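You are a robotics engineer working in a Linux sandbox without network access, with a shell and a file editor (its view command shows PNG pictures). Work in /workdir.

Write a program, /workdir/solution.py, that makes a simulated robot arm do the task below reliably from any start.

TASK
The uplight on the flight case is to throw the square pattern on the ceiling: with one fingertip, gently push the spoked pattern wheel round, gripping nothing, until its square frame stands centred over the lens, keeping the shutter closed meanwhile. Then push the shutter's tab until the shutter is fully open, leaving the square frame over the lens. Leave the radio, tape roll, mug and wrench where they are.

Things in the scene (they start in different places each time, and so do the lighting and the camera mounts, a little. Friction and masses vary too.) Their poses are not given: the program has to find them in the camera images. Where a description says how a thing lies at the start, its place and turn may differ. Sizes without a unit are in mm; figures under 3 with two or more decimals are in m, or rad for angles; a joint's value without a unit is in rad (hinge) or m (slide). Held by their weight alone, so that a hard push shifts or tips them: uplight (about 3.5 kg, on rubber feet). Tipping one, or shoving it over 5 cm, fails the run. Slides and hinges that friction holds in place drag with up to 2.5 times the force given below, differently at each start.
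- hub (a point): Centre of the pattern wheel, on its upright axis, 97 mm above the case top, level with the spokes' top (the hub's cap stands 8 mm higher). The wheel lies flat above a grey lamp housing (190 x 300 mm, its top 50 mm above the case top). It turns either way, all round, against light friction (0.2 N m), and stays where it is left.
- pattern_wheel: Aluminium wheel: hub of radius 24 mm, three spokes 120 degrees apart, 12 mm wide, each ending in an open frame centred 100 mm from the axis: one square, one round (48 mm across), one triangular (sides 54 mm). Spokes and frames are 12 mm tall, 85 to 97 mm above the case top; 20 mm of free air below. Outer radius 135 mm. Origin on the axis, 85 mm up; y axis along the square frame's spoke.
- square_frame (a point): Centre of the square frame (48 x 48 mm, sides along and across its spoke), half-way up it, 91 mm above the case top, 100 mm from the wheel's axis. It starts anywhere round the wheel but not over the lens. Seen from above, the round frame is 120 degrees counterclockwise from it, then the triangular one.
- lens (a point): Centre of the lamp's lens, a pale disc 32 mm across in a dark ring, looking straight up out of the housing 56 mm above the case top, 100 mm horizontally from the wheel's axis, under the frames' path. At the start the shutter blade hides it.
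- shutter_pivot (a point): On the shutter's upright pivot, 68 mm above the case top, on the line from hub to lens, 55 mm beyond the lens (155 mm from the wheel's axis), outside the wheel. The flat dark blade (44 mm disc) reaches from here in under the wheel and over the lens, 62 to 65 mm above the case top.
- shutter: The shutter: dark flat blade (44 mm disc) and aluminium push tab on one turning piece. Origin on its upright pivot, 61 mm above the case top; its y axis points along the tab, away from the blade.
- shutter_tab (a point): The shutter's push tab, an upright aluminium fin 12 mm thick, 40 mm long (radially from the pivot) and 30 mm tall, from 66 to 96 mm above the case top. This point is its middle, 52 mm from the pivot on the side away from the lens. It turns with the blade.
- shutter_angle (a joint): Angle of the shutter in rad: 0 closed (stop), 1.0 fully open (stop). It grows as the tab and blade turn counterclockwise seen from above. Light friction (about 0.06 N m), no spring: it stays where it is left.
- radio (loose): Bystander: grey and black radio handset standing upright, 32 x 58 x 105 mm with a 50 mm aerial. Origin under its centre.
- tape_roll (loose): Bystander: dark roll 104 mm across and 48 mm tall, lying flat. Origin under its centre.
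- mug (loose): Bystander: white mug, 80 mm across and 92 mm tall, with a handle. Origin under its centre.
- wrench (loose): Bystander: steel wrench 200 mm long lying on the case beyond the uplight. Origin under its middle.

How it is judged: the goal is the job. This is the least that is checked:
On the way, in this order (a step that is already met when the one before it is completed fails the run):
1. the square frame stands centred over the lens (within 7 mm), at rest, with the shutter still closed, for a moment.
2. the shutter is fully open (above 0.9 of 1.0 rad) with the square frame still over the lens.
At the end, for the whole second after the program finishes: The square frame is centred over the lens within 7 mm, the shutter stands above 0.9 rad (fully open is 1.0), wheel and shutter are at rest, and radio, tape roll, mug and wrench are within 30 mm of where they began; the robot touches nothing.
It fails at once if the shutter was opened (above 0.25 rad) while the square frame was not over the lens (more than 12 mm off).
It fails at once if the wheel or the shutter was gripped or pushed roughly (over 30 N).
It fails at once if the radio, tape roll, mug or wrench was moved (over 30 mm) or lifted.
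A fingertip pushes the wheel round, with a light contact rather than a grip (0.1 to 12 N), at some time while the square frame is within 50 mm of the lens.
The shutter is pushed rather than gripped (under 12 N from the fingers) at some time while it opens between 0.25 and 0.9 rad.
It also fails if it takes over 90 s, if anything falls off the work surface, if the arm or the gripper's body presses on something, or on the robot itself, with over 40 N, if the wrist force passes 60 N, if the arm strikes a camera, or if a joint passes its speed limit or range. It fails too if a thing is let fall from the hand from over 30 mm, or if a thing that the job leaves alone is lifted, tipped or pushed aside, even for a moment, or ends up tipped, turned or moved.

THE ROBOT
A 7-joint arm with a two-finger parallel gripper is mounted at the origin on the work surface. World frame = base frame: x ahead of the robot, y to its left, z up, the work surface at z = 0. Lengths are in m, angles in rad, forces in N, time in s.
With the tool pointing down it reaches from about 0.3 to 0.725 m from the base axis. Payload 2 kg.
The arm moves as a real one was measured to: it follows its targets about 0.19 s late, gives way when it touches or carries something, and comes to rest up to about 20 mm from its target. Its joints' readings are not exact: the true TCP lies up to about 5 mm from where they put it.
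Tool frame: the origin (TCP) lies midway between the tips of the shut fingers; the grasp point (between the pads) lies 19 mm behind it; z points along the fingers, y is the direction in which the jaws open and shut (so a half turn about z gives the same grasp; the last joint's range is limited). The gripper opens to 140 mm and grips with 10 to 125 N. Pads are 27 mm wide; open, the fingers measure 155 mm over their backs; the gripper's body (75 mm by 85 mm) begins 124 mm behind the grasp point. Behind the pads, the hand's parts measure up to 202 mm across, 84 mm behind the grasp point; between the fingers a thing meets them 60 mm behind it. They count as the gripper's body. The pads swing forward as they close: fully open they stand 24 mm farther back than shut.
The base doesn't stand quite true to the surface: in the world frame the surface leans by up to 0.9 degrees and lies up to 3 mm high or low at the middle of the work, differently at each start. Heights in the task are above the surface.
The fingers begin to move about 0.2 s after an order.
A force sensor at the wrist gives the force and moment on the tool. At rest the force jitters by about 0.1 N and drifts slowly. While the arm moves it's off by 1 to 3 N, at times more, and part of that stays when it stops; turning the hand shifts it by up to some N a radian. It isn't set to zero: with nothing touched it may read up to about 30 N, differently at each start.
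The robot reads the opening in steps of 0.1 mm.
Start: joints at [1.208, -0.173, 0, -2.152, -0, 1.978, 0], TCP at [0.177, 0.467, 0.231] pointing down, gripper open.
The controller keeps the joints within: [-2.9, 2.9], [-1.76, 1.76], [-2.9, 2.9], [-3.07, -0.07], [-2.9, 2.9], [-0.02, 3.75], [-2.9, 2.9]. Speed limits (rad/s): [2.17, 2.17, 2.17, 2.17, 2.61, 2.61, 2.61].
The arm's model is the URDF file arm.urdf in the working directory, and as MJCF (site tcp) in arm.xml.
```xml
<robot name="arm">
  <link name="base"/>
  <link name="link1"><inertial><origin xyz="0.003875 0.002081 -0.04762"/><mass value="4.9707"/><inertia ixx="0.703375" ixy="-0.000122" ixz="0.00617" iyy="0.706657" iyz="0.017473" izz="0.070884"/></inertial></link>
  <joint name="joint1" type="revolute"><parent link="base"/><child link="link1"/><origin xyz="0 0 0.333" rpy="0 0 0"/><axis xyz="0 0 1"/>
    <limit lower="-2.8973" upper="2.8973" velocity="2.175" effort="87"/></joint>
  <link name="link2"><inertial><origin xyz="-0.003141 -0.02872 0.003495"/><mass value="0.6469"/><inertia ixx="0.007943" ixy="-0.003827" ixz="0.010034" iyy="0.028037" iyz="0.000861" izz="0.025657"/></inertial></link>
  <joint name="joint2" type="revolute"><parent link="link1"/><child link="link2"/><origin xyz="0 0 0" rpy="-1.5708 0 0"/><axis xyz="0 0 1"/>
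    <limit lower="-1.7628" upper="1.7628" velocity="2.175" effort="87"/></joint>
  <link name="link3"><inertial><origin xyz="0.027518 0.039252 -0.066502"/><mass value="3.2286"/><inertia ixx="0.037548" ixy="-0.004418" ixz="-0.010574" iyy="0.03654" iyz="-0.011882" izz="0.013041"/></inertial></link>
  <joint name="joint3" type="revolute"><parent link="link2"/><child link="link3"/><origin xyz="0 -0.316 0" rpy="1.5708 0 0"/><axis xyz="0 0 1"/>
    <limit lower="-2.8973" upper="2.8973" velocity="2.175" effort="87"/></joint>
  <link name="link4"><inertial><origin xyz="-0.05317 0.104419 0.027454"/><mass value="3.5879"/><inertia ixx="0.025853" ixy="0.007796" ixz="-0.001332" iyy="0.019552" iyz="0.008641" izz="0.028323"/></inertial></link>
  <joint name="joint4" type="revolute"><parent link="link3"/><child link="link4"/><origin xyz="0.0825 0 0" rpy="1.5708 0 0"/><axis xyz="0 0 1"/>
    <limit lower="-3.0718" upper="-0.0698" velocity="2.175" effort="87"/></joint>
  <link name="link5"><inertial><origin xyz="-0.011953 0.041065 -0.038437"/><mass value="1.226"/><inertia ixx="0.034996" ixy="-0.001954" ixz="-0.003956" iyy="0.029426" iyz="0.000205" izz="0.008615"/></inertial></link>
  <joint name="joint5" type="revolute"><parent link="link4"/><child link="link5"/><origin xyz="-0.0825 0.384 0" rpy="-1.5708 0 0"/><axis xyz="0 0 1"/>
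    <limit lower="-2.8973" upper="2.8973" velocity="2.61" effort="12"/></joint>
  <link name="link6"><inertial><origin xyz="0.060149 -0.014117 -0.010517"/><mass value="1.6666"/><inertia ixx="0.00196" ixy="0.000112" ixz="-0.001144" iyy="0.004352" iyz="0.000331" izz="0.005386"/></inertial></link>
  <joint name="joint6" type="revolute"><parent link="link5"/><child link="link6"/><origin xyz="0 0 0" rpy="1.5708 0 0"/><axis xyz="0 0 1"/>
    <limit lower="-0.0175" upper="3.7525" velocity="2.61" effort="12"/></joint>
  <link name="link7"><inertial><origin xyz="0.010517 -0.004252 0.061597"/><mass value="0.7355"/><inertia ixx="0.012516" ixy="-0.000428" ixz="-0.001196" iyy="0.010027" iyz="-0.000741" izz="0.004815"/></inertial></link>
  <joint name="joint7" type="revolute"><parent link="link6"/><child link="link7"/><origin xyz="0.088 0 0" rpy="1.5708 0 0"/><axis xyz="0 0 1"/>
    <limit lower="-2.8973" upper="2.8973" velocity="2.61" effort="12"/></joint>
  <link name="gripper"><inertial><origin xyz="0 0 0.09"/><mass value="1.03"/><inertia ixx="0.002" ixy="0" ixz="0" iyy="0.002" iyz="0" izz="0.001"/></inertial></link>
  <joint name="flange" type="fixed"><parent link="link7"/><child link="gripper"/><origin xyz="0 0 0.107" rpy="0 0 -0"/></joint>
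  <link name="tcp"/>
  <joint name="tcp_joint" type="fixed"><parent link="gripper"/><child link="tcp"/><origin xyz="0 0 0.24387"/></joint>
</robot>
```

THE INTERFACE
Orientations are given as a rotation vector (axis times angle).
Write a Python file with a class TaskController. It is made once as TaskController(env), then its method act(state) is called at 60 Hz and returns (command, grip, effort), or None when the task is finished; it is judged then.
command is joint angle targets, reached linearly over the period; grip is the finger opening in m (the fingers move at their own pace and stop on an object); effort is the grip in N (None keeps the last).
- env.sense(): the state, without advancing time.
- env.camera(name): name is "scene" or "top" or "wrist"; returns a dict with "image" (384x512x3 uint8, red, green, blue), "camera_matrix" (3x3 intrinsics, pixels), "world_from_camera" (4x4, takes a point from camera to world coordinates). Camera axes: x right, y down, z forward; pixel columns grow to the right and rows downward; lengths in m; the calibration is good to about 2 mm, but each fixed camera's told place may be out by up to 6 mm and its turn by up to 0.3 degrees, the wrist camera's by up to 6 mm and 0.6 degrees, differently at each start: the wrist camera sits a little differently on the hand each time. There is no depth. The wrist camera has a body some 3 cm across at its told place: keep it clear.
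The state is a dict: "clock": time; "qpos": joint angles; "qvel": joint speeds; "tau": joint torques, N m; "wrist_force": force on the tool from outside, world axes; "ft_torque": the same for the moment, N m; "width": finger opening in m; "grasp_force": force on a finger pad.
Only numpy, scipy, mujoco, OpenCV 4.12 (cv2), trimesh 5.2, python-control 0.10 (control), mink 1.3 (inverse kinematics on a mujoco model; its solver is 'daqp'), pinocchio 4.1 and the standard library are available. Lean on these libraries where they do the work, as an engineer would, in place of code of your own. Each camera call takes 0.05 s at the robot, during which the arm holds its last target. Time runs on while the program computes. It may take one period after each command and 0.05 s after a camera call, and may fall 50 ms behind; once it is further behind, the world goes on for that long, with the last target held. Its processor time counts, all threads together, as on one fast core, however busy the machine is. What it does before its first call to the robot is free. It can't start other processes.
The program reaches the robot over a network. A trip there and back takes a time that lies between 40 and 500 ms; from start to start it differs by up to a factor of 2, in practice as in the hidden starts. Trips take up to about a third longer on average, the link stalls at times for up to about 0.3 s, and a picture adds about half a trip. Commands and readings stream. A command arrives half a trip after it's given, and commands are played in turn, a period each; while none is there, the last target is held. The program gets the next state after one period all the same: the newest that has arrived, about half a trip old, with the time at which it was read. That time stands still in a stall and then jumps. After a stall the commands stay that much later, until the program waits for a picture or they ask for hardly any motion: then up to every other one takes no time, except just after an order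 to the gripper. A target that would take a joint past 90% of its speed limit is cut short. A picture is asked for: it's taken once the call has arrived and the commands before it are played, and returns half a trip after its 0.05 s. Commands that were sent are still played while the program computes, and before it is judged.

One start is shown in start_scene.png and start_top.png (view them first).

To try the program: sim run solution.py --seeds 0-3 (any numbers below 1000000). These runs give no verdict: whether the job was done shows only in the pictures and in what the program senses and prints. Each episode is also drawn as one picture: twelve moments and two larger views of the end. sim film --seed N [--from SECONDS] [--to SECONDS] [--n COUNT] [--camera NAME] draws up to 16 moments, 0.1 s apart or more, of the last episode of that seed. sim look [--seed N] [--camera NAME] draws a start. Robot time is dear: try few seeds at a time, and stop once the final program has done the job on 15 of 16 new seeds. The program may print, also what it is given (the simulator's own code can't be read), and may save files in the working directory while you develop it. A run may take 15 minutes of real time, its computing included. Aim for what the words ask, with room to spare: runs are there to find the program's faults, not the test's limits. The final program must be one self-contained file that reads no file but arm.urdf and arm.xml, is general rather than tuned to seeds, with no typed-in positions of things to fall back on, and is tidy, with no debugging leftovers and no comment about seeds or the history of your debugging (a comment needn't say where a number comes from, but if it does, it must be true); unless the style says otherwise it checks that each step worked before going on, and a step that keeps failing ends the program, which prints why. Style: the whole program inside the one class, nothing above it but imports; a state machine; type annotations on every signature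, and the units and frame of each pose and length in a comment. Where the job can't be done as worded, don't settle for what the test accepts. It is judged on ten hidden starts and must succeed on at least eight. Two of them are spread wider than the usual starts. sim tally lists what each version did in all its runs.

View /workdir/start_scene.png

View /workdir/start_top.png

```bash
cd /workdir; ls -la; cat arm.xml; sim --help; sim run --help; sim look --help; nproc
```

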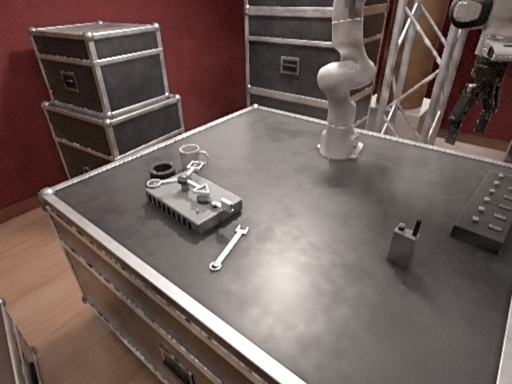

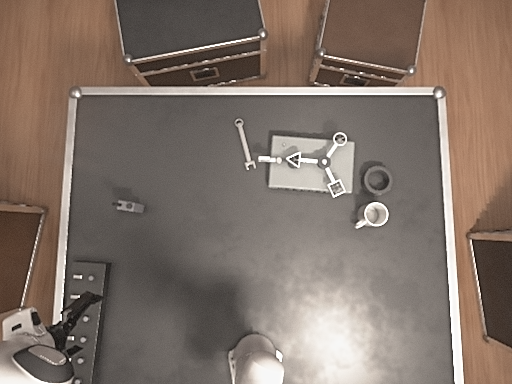

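```text
total 572
drwxr-xr-x  3 agent agent   4096 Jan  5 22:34 .
drwxr-xr-x 23 root  root    4096 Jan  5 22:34 ..
-rw-r--r--  1 agent agent   3564 Jan  1  1970 arm.urdf
-rw-r--r--  1 agent agent   2537 Jan  1  1970 arm.xml
drwxr-xr-x  2 agent agent   4096 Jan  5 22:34 pics
-rw-r--r--  1 agent agent 290701 Jan  1  1970 start_scene.png
-rw-r--r--  1 agent agent 271367 Jan  1  1970 start_top.png
<mujoco model="arm">
  <compiler angle="radian" eulerseq="XYZ"/>
  <worldbody>
    <body name="link1" pos="0 0 0.333" euler="0 0 0">
      <joint name="joint1" axis="0 0 1" range="-2.8973 2.8973" armature="0.0796"/>
      <inertial pos="0.003875 0.002081 -0.04762" mass="4.9707" fullinertia="0.703375 0.706657 0.070884 -0.000122 0.00617 0.017473"/>
      <body name="link2" pos="0 0 0" euler="-1.5708 0 0">
        <joint name="joint2" axis="0 0 1" range="-1.7628 1.7628" armature="0.0638"/>
        <inertial pos="-0.003141 -0.02872 0.003495" mass="0.6469" fullinertia="0.007943 0.028037 0.025657 -0.003827 0.010034 0.000861"/>
        <body name="link3" pos="0 -0.316 0" euler="1.5708 0 0">
          <joint name="joint3" axis="0 0 1" range="-2.8973 2.8973" armature="0.0486"/>
          <inertial pos="0.027518 0.039252 -0.066502" mass="3.2286" fullinertia="0.037548 0.03654 0.013041 -0.004418 -0.010574 -0.011882"/>
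          <body name="link4" pos="0.0825 0 0" euler="1.5708 0 0">
            <joint name="joint4" axis="0 0 1" range="-3.0718 -0.0698" armature="0.003"/>
            <inertial pos="-0.05317 0.104419 0.027454" mass="3.5879" fullinertia="0.025853 0.019552 0.028323 0.007796 -0.001332 0.008641"/>
            <body name="link5" pos="-0.0825 0.384 0" euler="-1.5708 0 0">
              <joint name="joint5" axis="0 0 1" range="-2.8973 2.8973" armature="0.0366"/>
              <inertial pos="-0.011953 0.041065 -0.038437" mass="1.226" fullinertia="0.034996 0.029426 0.008615 -0.001954 -0.003956 0.000205"/>
              <body name="link6" pos="0 0 0" euler="1.5708 0 0">
                <joint name="joint6" axis="0 0 1" range="-0.0175 3.7525" armature="0.018"/>
                <inertial pos="0.060149 -0.014117 -0.010517" mass="1.6666" fullinertia="0.00196 0.004352 0.005386 0.000112 -0.001144 0.000331"/>
                <body name="link7" pos="0.088 0 0" euler="1.5708 0 0">
                  <joint name="joint7" axis="0 0 1" range="-2.8973 2.8973" armature="0.0182"/>
                  <inertial pos="0.010517 -0.004252 0.061597" mass="0.7355" fullinertia="0.012516 0.010027 0.004815 -0.000428 -0.001196 -0.000741"/>
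                  <body name="gripper" pos="0 0 0.107" euler="0 0 -0">
                    <inertial pos="0 0 0.090" mass="1.03" diaginertia="0.002 0.002 0.001"/>
                    <site name="tcp" pos="0 0 0.24387"/>
                  </body>
                </body>
              </body>
            </body>
          </body>
        </body>
      </body>
    </body>
  </worldbody>
</mujoco>usage: sim [-h] {run,look,film,tally} ...

positional arguments:
  {run,look,film,tally}

options:
  -h, --help            show this help message and exit
usage: sim run [-h] [--seeds SEEDS] [--film] program

positional arguments:
  program

options:
  -h, --help     show this help message and exit
  --seeds SEEDS
  --film
usage: sim look [-h] [--seed SEED] [--camera CAMERA]

options:
  -h, --help       show this help message and exit
  --seed SEED
  --camera CAMERA
4
```

```bash
cd /workdir; for s in 1 2 3 4 5 6; do sim look --seed $s --camera top; done; sim look --seed 1 --camera wrist; ls pics; sim tally
```

```text
picture: /workdir/pics/look_1.png
picture: /workdir/pics/look_2.png
picture: /workdir/pics/look_3.png
picture: /workdir/pics/look_4.png
picture: /workdir/pics/look_5.png
picture: /workdir/pics/look_6.png
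picture: /workdir/pics/look_7.png
look_1.png
look_2.png
look_3.png
look_4.png
look_5.png
look_6.png
look_7.png
no runs yet
```

```bash
cd /workdir; python3 -c "
import cv2,numpy as np
I=[cv2.imread(f'pics/look_{i}.png') for i in range(1,8)]
print([i.shape for i in I])
I=[cv2.resize(i,(640,480)) for i in I]
cv2.imwrite('m.png',np.vstack([np.hstack(I[:3]),np.hstack(I[3:6])]))"
```

View /workdir/m.png

View /workdir/pics/look_7.png

```text
[(384, 512, 3), (384, 512, 3), (384, 512, 3), (384, 512, 3), (384, 512, 3), (384, 512, 3), (384, 512, 3)]
```

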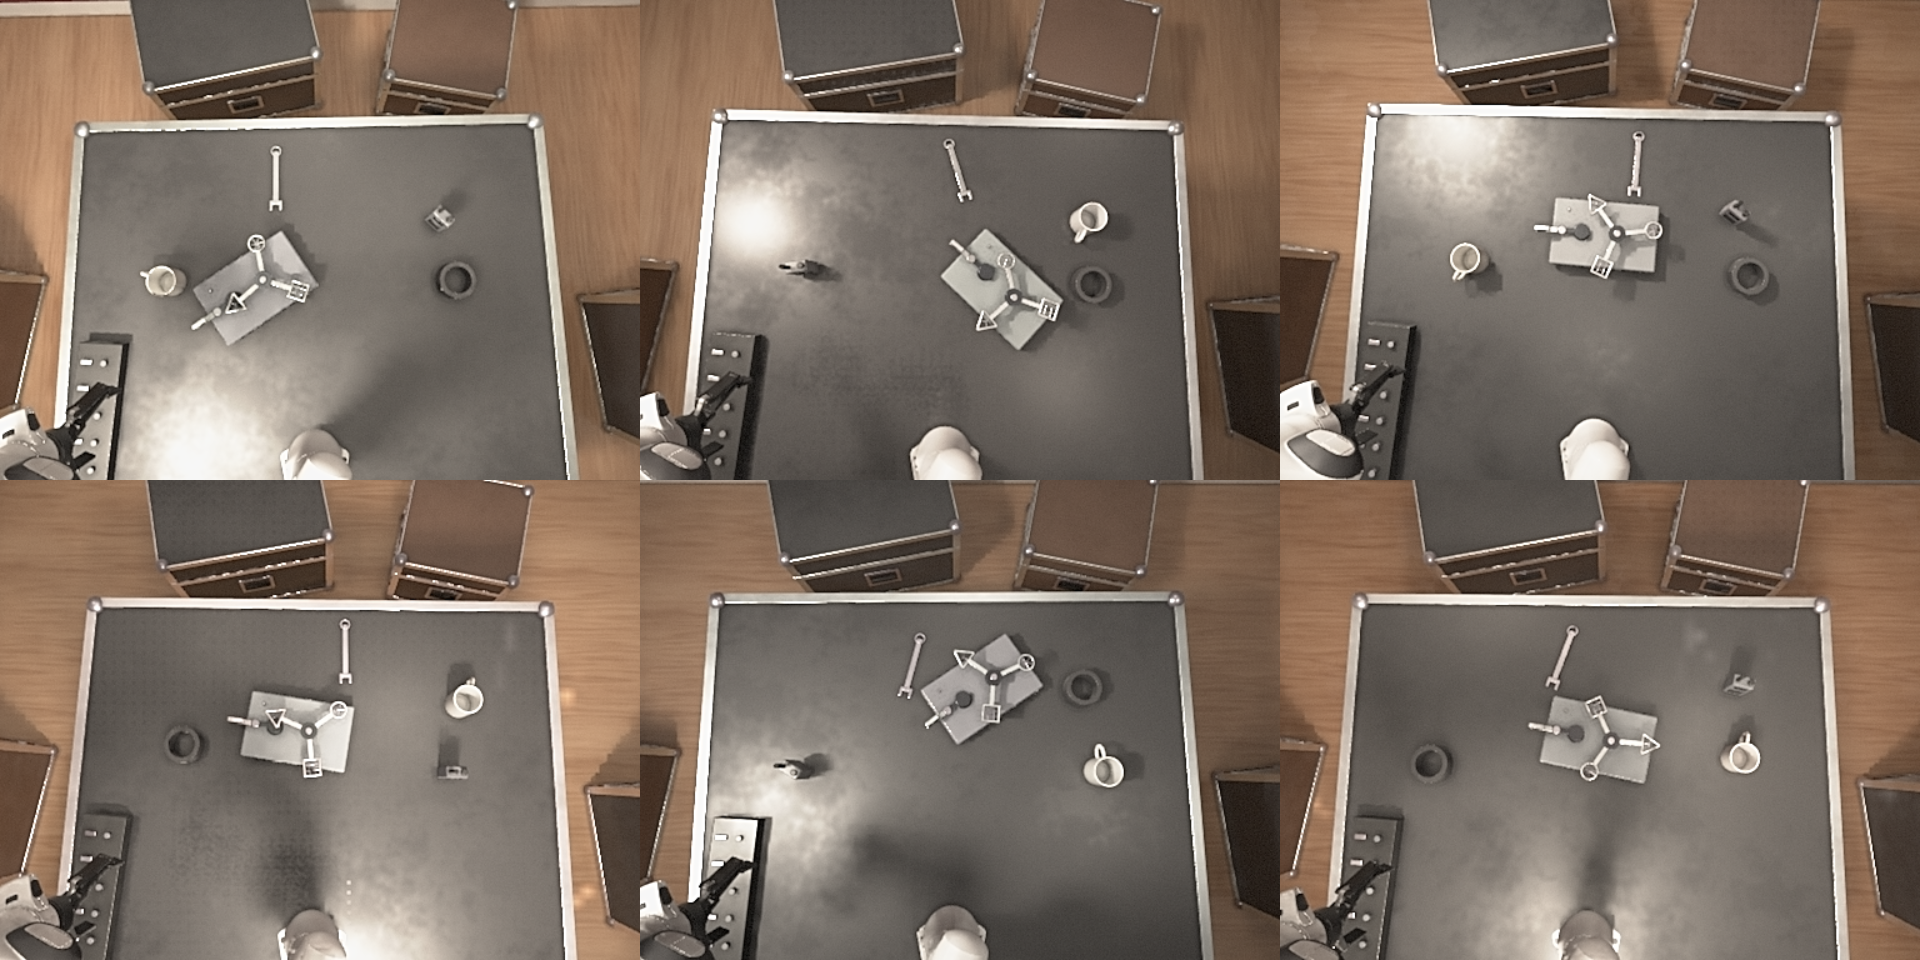

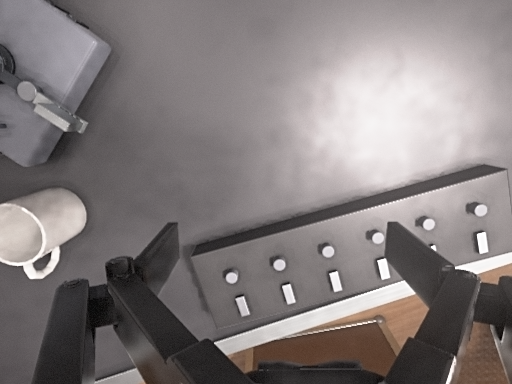

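```bash
cd /workdir; mkdir -p data; cat > probe0.py <<'E'
import numpy as np, pickle, time
class TaskController:
    def __init__(s, env): s.env=env
    def act(s, st):
        d={n:s.env.camera(n) for n in ('top','scene','wrist')}
        d['st']=st
        pickle.dump(d,open(f'data/p0_{int(d["top"]["image"].sum())}.pkl','wb'))
        np.set_printoptions(precision=4,suppress=True)
        print(int(d["top"]["image"].sum()),st, s.env.sense()['clock'])
        for n in ('top','scene','wrist'): print(n,d[n].keys(),d[n]['camera_matrix'],d[n]['world_from_camera'],sep='\n')
        return None
E
sim run probe0.py --seeds 1-2
```

```text
seed 1: ran (1.86 s)
  peaks (forces smoothed over 0.04 s; joint_speed as a share of its limit): {'wrist_N': 0.03, 'joint_speed': 0.0}
  printed:
    73207106 {'clock': 0.0, 'qpos': array([ 1.208 , -0.1714,  0.    , -2.1522,  0.    ,  1.9784, -0.    ]), 'qvel': array([-0.0007, -0.    ,  0.001 ,  0.0008,  0.0005,  0.0005,  0.0004]), 'tau': array([ -0.3168, -25.6386,  -0.5036,  24.1903,   0.6546,   2.6419,
             0.0318]), 'wrist_force': array([ 0.6007, -3.9388, -1.7725]), 'ft_torque': array([-0.0423,  0.009 , -0.0456]), 'grasp_force': 0.0, 'width': 0.140008} 0.5083
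    top
    dict_keys(['image', 'camera_matrix', 'world_from_camera'])
    [[336.8664   0.     258.0982]
     [  0.     336.8664 187.0129]
     [  0.       0.       1.    ]]
    [[-0.02   -0.9912  0.1305  0.4504]
     [-0.9998  0.0202 -0.0001 -0.0262]
     [-0.0025 -0.1305 -0.9914  1.2384]
     [ 0.      0.      0.      1.    ]]
    scene
    dict_keys(['image', 'camera_matrix', 'world_from_camera'])
    [[326.0217   0.     248.4967]
     [  0.     326.0217 188.8305]
     [  0.       0.       1.    ]]
    [[-0.6464  0.4051 -0.6466  1.2539]
     [ 0.7629  0.3593 -0.5376  0.5323]
     [ 0.0145 -0.8407 -0.5413  0.622 ]
     [ 0.      0.      0.      1.    ]]
    wrist
    dict_keys(['image', 'camera_matrix', 'world_from_camera'])
    [[312.2939   0.     261.7271]
     [  0.     312.2939 192.0825]
     [  0.       0.       1.    ]]
    [[-0.935   0.3453  0.0814  0.1662]
     [ 0.3548  0.9088  0.2198  0.3872]
     [ 0.0019  0.2344 -0.9721  0.4543]
     [ 0.      0.      0.      1.    ]]
seed 2: ran (2.03 s)
  peaks (forces smoothed over 0.04 s; joint_speed as a share of its limit): {'wrist_N': 0.04, 'joint_speed': 0.0}
  printed:
    61986308 {'clock': 0.0, 'qpos': array([ 1.208 , -0.1714,  0.    , -2.1523, -0.    ,  1.9784,  0.    ]), 'qvel': array([ 0.0004,  0.0007,  0.0005, -0.0001,  0.0004, -0.    ,  0.0001]), 'tau': array([ -0.0433, -26.1091,  -0.2093,  24.0844,   0.6503,   2.598 ,
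             0.0128]), 'wrist_force': array([-0.1614, -1.4789, -5.9036]), 'ft_torque': array([ 0.0517,  0.0838, -0.0233]), 'grasp_force': 0.0, 'width': 0.140008} 0.675
    top
    dict_keys(['image', 'camera_matrix', 'world_from_camera'])
    [[336.8664   0.     258.0982]
     [  0.     336.8664 187.0129]
     [  0.       0.       1.    ]]
    [[ 0.0144 -0.9899  0.1409  0.4432]
     [-0.9998 -0.0166 -0.0143 -0.0231]
     [ 0.0165 -0.1407 -0.9899  1.241 ]
     [ 0.      0.      0.      1.    ]]
    scene
    dict_keys(['image', 'camera_matrix', 'world_from_camera'])
    [[326.0217   0.     248.4967]
     [  0.     326.0217 188.8305]
     [  0.       0.       1.    ]]
    [[-0.6638  0.4254 -0.6151  1.2609]
     [ 0.7478  0.3613 -0.5571  0.5525]
     [-0.0148 -0.8297 -0.558   0.662 ]
     [ 0.      0.      0.      1.    ]]
    wrist
    dict_keys(['image', 'camera_matrix', 'world_from_camera'])
    [[312.2939   0.     261.7271]
     [  0.     312.2939 192.0825]
     [  0.       0.       1.    ]]
    [[-0.935   0.3453  0.0814  0.1662]
     [ 0.3548  0.9087  0.2198  0.3872]
     [ 0.0019  0.2344 -0.9721  0.4543]
     [ 0.      0.      0.      1.    ]]
2 run
```

```bash
cd /workdir; cat > k.py <<'E'
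import mujoco,numpy as np,pickle,cv2
np.set_printoptions(precision=4,suppress=True)
m=mujoco.MjModel.from_xml_path('arm.xml');d=mujoco.MjData(m)
def fk(q):
    d.qpos[:]=q;mujoco.mj_kinematics(m,d);T=np.eye(4);T[:3,:3]=d.site_xmat[0].reshape(3,3);T[:3,3]=d.site_xpos[0];return T
if __name__=='__main__':
    D=pickle.load(open('data/p0_73207106.pkl','rb'))
    T=fk(D['st']['qpos']);print(T);print(np.linalg.inv(T)@D['wrist']['world_from_camera'])
    C=[(205,228),(290,230),(262,188),(238,200),(274,168),(255,206)]
    I=[cv2.resize(cv2.imread(f'pics/look_{i+1}.png')[y-60:y+60,x-65:x+65],None,fx=5,fy=5,interpolation=cv2.INTER_CUBIC) for i,(x,y) in enumerate(C)]
    cv2.imwrite('m.png',np.vstack([np.hstack(I[:3]),np.hstack(I[3:6])]))
E
python3 k.py
```

View /workdir/m.png

```text
[[ 0.3549  0.9349 -0.0009  0.1773]
 [ 0.9349 -0.3549 -0.0023  0.4671]
 [-0.0025 -0.     -1.      0.2299]
 [ 0.      0.      0.      1.    ]]
[[-0.0001  0.9716  0.2368 -0.0791]
 [-1.      0.0003 -0.0018  0.018 ]
 [-0.0019 -0.2368  0.9716 -0.2242]
 [ 0.      0.      0.      1.    ]]
```

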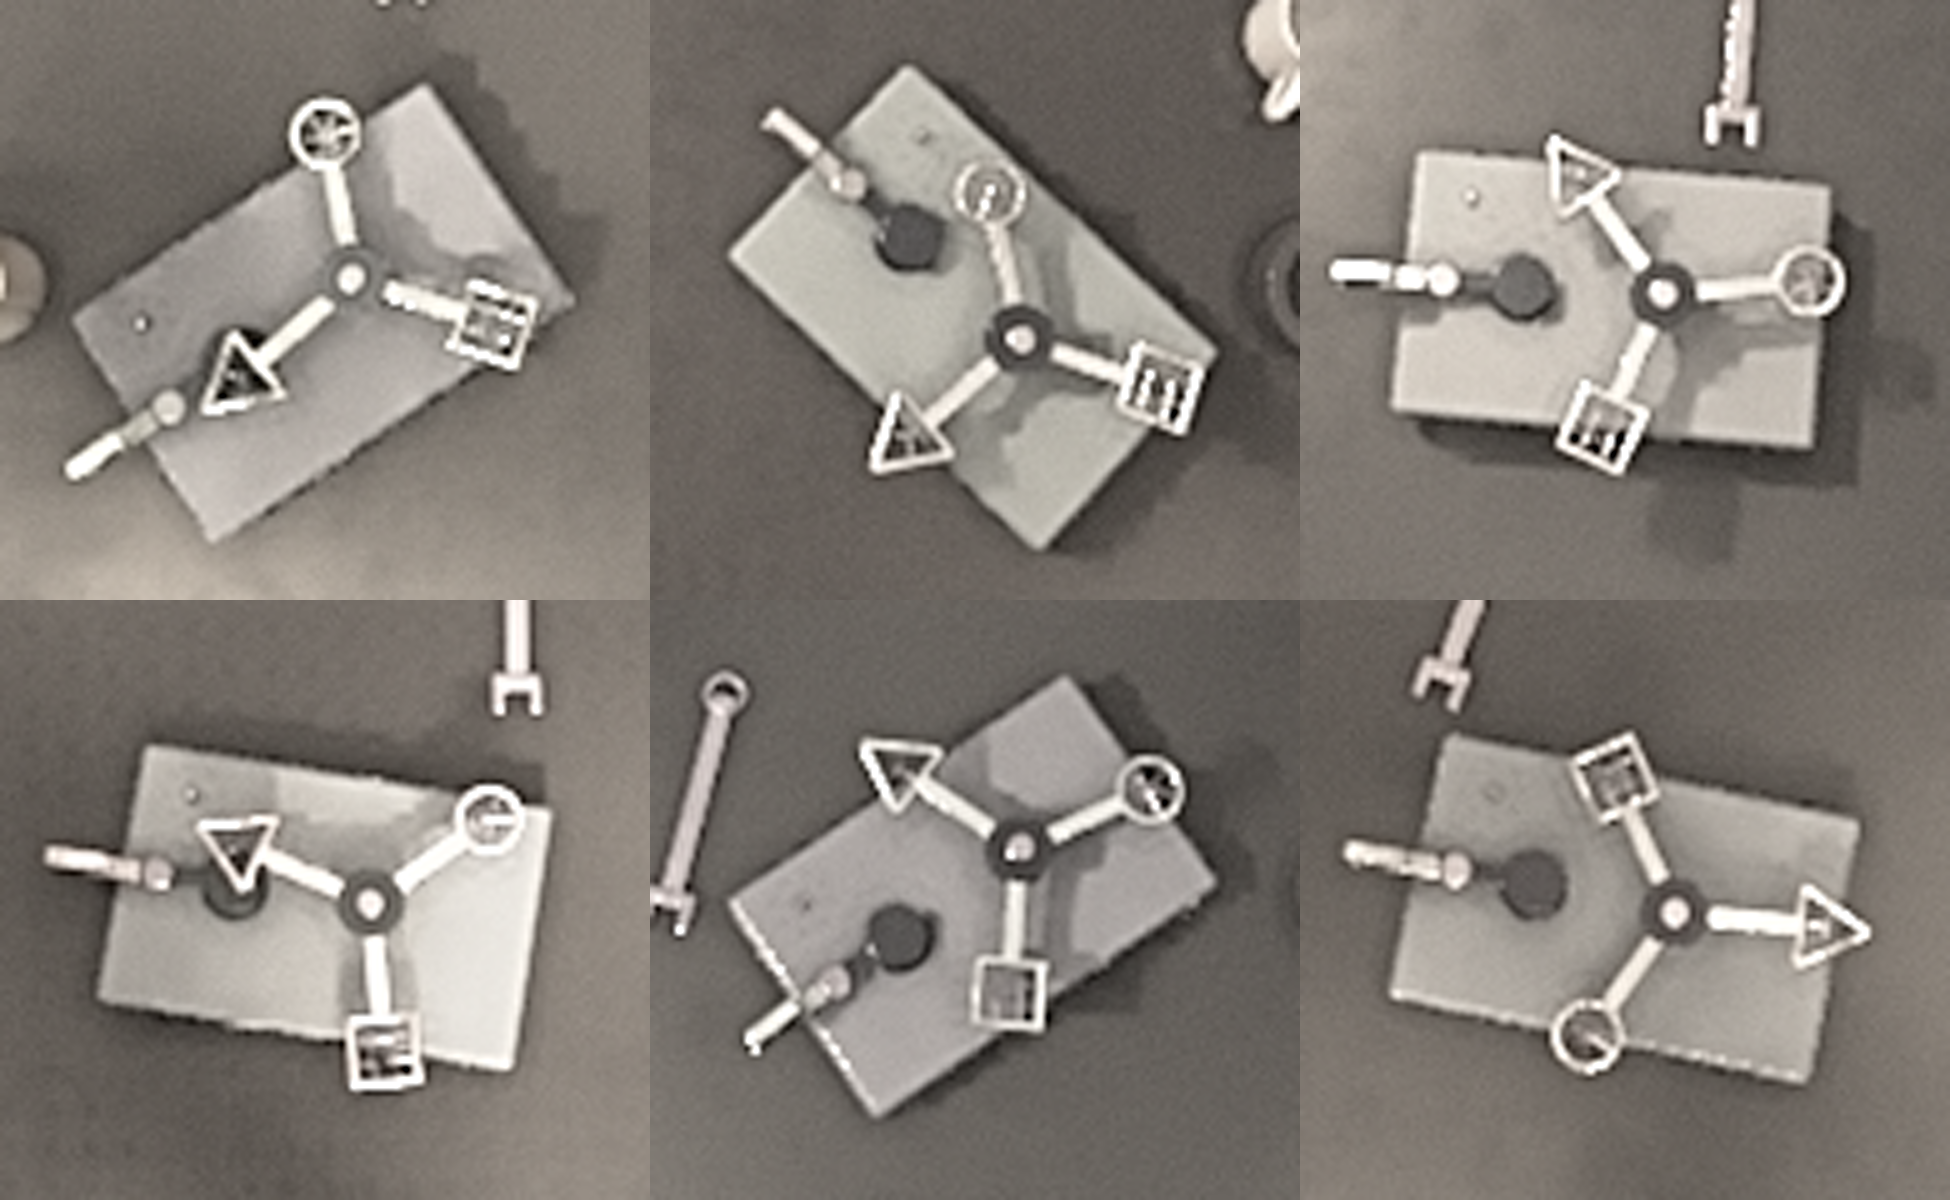

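```bash
cd /workdir; cat > det.py <<'E'
import numpy as np,cv2,pickle,time
def proj(v,P):
    T=v['world_from_camera'];c=(P-T[:3,3])@T[:3,:3];u=c@v['camera_matrix'].T;return u[...,:2]/u[...,2:]
def rot(a):return np.array([[np.cos(a),-np.sin(a)],[np.sin(a),np.cos(a)]])
def templ(a,res):
    n=49;S=4;N=(2*n+1)*S;im=np.zeros((N,N),np.float32)
    def px(p):return np.round((p[:,::-1]/res*S+(N-1)/2)*16).astype(np.int32)
    t=np.linspace(0,2*np.pi,32,endpoint=False);c=np.c_[np.cos(t),np.sin(t)]
    t3=np.arange(3)*2*np.pi/3
    F=[np.array([[1,1],[-1,1],[-1,-1],[1,-1]])*.022,c*.022,np.c_[np.cos(t3),np.sin(t3)]*.029]
    for k,f in enumerate(F):
        R=rot(a+k*2*np.pi/3)
        cv2.polylines(im,[px((f+[.1,0])@R.T)],True,1.5,int(.005/res*S),shift=4)
        cv2.fillPoly(im,[px(np.array([[.02,.006],[.078,.006],[.078,-.006],[.02,-.006]])@R.T)],1,shift=4)
    cv2.fillPoly(im,[px(c*.024)],-1,shift=4);cv2.fillPoly(im,[px(c*.01)],1,shift=4)
    im=cv2.resize(im,(2*n+1,)*2,interpolation=cv2.INTER_AREA)
    return cv2.GaussianBlur(im,(0,0),.7)-cv2.GaussianBlur(im,(0,0),3)
def detect(v):
    res=.003
    X,Y=np.meshgrid(np.arange(.05,1.0,res),np.arange(-.7,.7,res),indexing='ij')
    uv=proj(v,np.stack([X,Y,X*0+.097],-1)).astype(np.float32)
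    g=np.log(cv2.cvtColor(v['image'],cv2.COLOR_RGB2GRAY).astype(np.float32)+20)
    r=cv2.remap(g,uv,None,cv2.INTER_LINEAR,borderMode=cv2.BORDER_REPLICATE)
    r=np.tanh((r-cv2.GaussianBlur(r,(0,0),3))/.2)
    out=[]
    for a in np.radians(np.arange(0,360,3)):
        s=cv2.matchTemplate(r,templ(a,res),cv2.TM_CCORR_NORMED);_,m,_,(j,i)=cv2.minMaxLoc(s)
        out.append((m,X[i+49,0],Y[0,j+49],a))
    out=np.array(out);k=out[:,0].argmax()
    return out[k],np.roll(out[:,0],-k)[10:-10].max()
if __name__=='__main__':
    v=pickle.load(open('data/p0_73207106.pkl','rb'))['top']
    for i in range(1,7):
        v['image']=cv2.imread(f'pics/look_{i}.png')[...,::-1].copy();t=time.process_time();print(detect(v),time.process_time()-t)
E
python3 det.py
(sed '/^if __name__/,$d' det.py; cat <<'E'
import mujoco
from scipy.spatial.transform import Rotation as Ro
class TaskController:
    def __init__(s,env):
        s.env=env;s.m=mujoco.MjModel.from_xml_path('arm.xml');s.d=mujoco.MjData(s.m);s.g=s.run();s.log=[];s.v=[]
    def fk(s,q):
        s.d.qpos[:]=q;mujoco.mj_kinematics(s.m,s.d);mujoco.mj_comPos(s.m,s.d);return s.d.site_xpos[0].copy(),s.d.site_xmat[0].reshape(3,3).copy()
    def ik(s,x):
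        q=s.q.copy();c,n=np.cos(x[3]),np.sin(x[3]);Rt=np.array([[c,n,0],[n,-c,0],[0,0,-1]])
        for _ in range(3):
            p,R=s.fk(q);J=np.zeros((7,7));mujoco.mj_jacSite(s.m,s.d,J[:3],J[3:6],0);J[6,2]=1
            e=np.r_[x[:3]-p,Ro.from_matrix(Rt@R.T).as_rotvec(),-q[2]]
            q+=np.linalg.solve(J.T@J+1e-5*np.eye(7),J.T@e)
        return q
    def path(s,f,T):
        n=int(T*60)
        for i in range(1,n+1):
            u=i/n;s.x=f(u*u*(3-2*u));s.q=s.ik(s.x);yield
    def go(s,x,T,w=1.2):
        a=s.x.copy();x=np.array(x);yield from s.path(lambda u:a+(x-a)*u,T)
        for i in range(int(w*60)):yield
    def snap(s,n='wrist'):
        v=s.env.camera(n);v['st']=s.env.sense();v['name']=n;s.v.append(v);return v
    def run(s):
        s.q=s.st['qpos'].copy();p,R=s.fk(s.q);s.x=np.r_[p,np.arctan2(R[1,0],R[0,0])]
        v=s.snap('top');(m,x,y,a),_=detect(v);print(m,x,y,a)
        yield from s.go([x+.06,y+.04,.27,0],3);s.snap();s.snap('scene')
        yield from s.go([x+.08,y+.06,.18,0],1.5);s.snap()
        yield from s.go([x,y+.1,.14,1.57],2);s.snap();s.snap('scene')
        yield from s.path(lambda u:np.array([x-.1*np.sin(u),y+.1*np.cos(u),.14,1.57+u]),3)
        for i in range(60):yield
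        s.snap();s.snap('scene')
        x0=s.x.copy()
        for dx in ([.02,0,0,0],[.02,.02,0,0],[.02,.02,.02,0],[0,0,0,0]):
            yield from s.go(x0+dx,1.5,.5)
        pickle.dump((s.v,s.log),open(f'data/p1_{x:.2f}.pkl','wb'))
    def act(s,st):
        s.st=st
        try:next(s.g)
        except StopIteration:return None
        s.log.append((dict(st),s.q.copy()))
        return s.q,0.,20.
E
) > probe1.py; sim run probe1.py --seeds 1-2; ls data
```

```text
(array([0.48653364, 0.482     , 0.137     , 4.39822972]), np.float64(0.2936588525772095)) 0.271741444
(array([ 0.45902058,  0.428     , -0.157     ,  4.34586984]), np.float64(0.291994571685791)) 0.23082849799999994
(array([ 0.4599416 ,  0.602     , -0.064     ,  2.67035376]), np.float64(0.30231335759162903)) 0.23101290799999996
(array([0.44546884, 0.557     , 0.014     , 3.19395253]), np.float64(0.3368735611438751)) 0.2355671130000001
(array([ 0.55188441,  0.701     , -0.112     ,  3.0368729 ]), np.float64(0.3352818787097931)) 0.2313165880000001
(array([ 0.55898422,  0.527     , -0.046     ,  0.41887902]), np.float64(0.3521173298358917)) 0.23487930999999995
seed 1: ran (25.26 s, 0.28 s of it while the program computed)
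  peaks (forces smoothed over 0.04 s; joint_speed as a share of its limit): {'wrist_N': 0.73, 'joint_speed': 0.41}
  printed:
    0.48603129386901855 0.4820000000000004 0.1370000000000008 4.39822971502571
seed 2: ran (25.62 s, 0.26 s of it while the program computed)
  peaks (forces smoothed over 0.04 s; joint_speed as a share of its limit): {'wrist_N': 1.04, 'joint_speed': 0.43}
  printed:
    0.48231807351112366 0.43700000000000033 -0.1779999999999995 4.39822971502571
seed 1 drawn, picture: /workdir/pics/film_4_1.png
seed 2 drawn, picture: /workdir/pics/film_4_2.png
2 run
p0_61986308.pkl
p0_73207106.pkl
p1_0.44.pkl
p1_0.48.pkl
```

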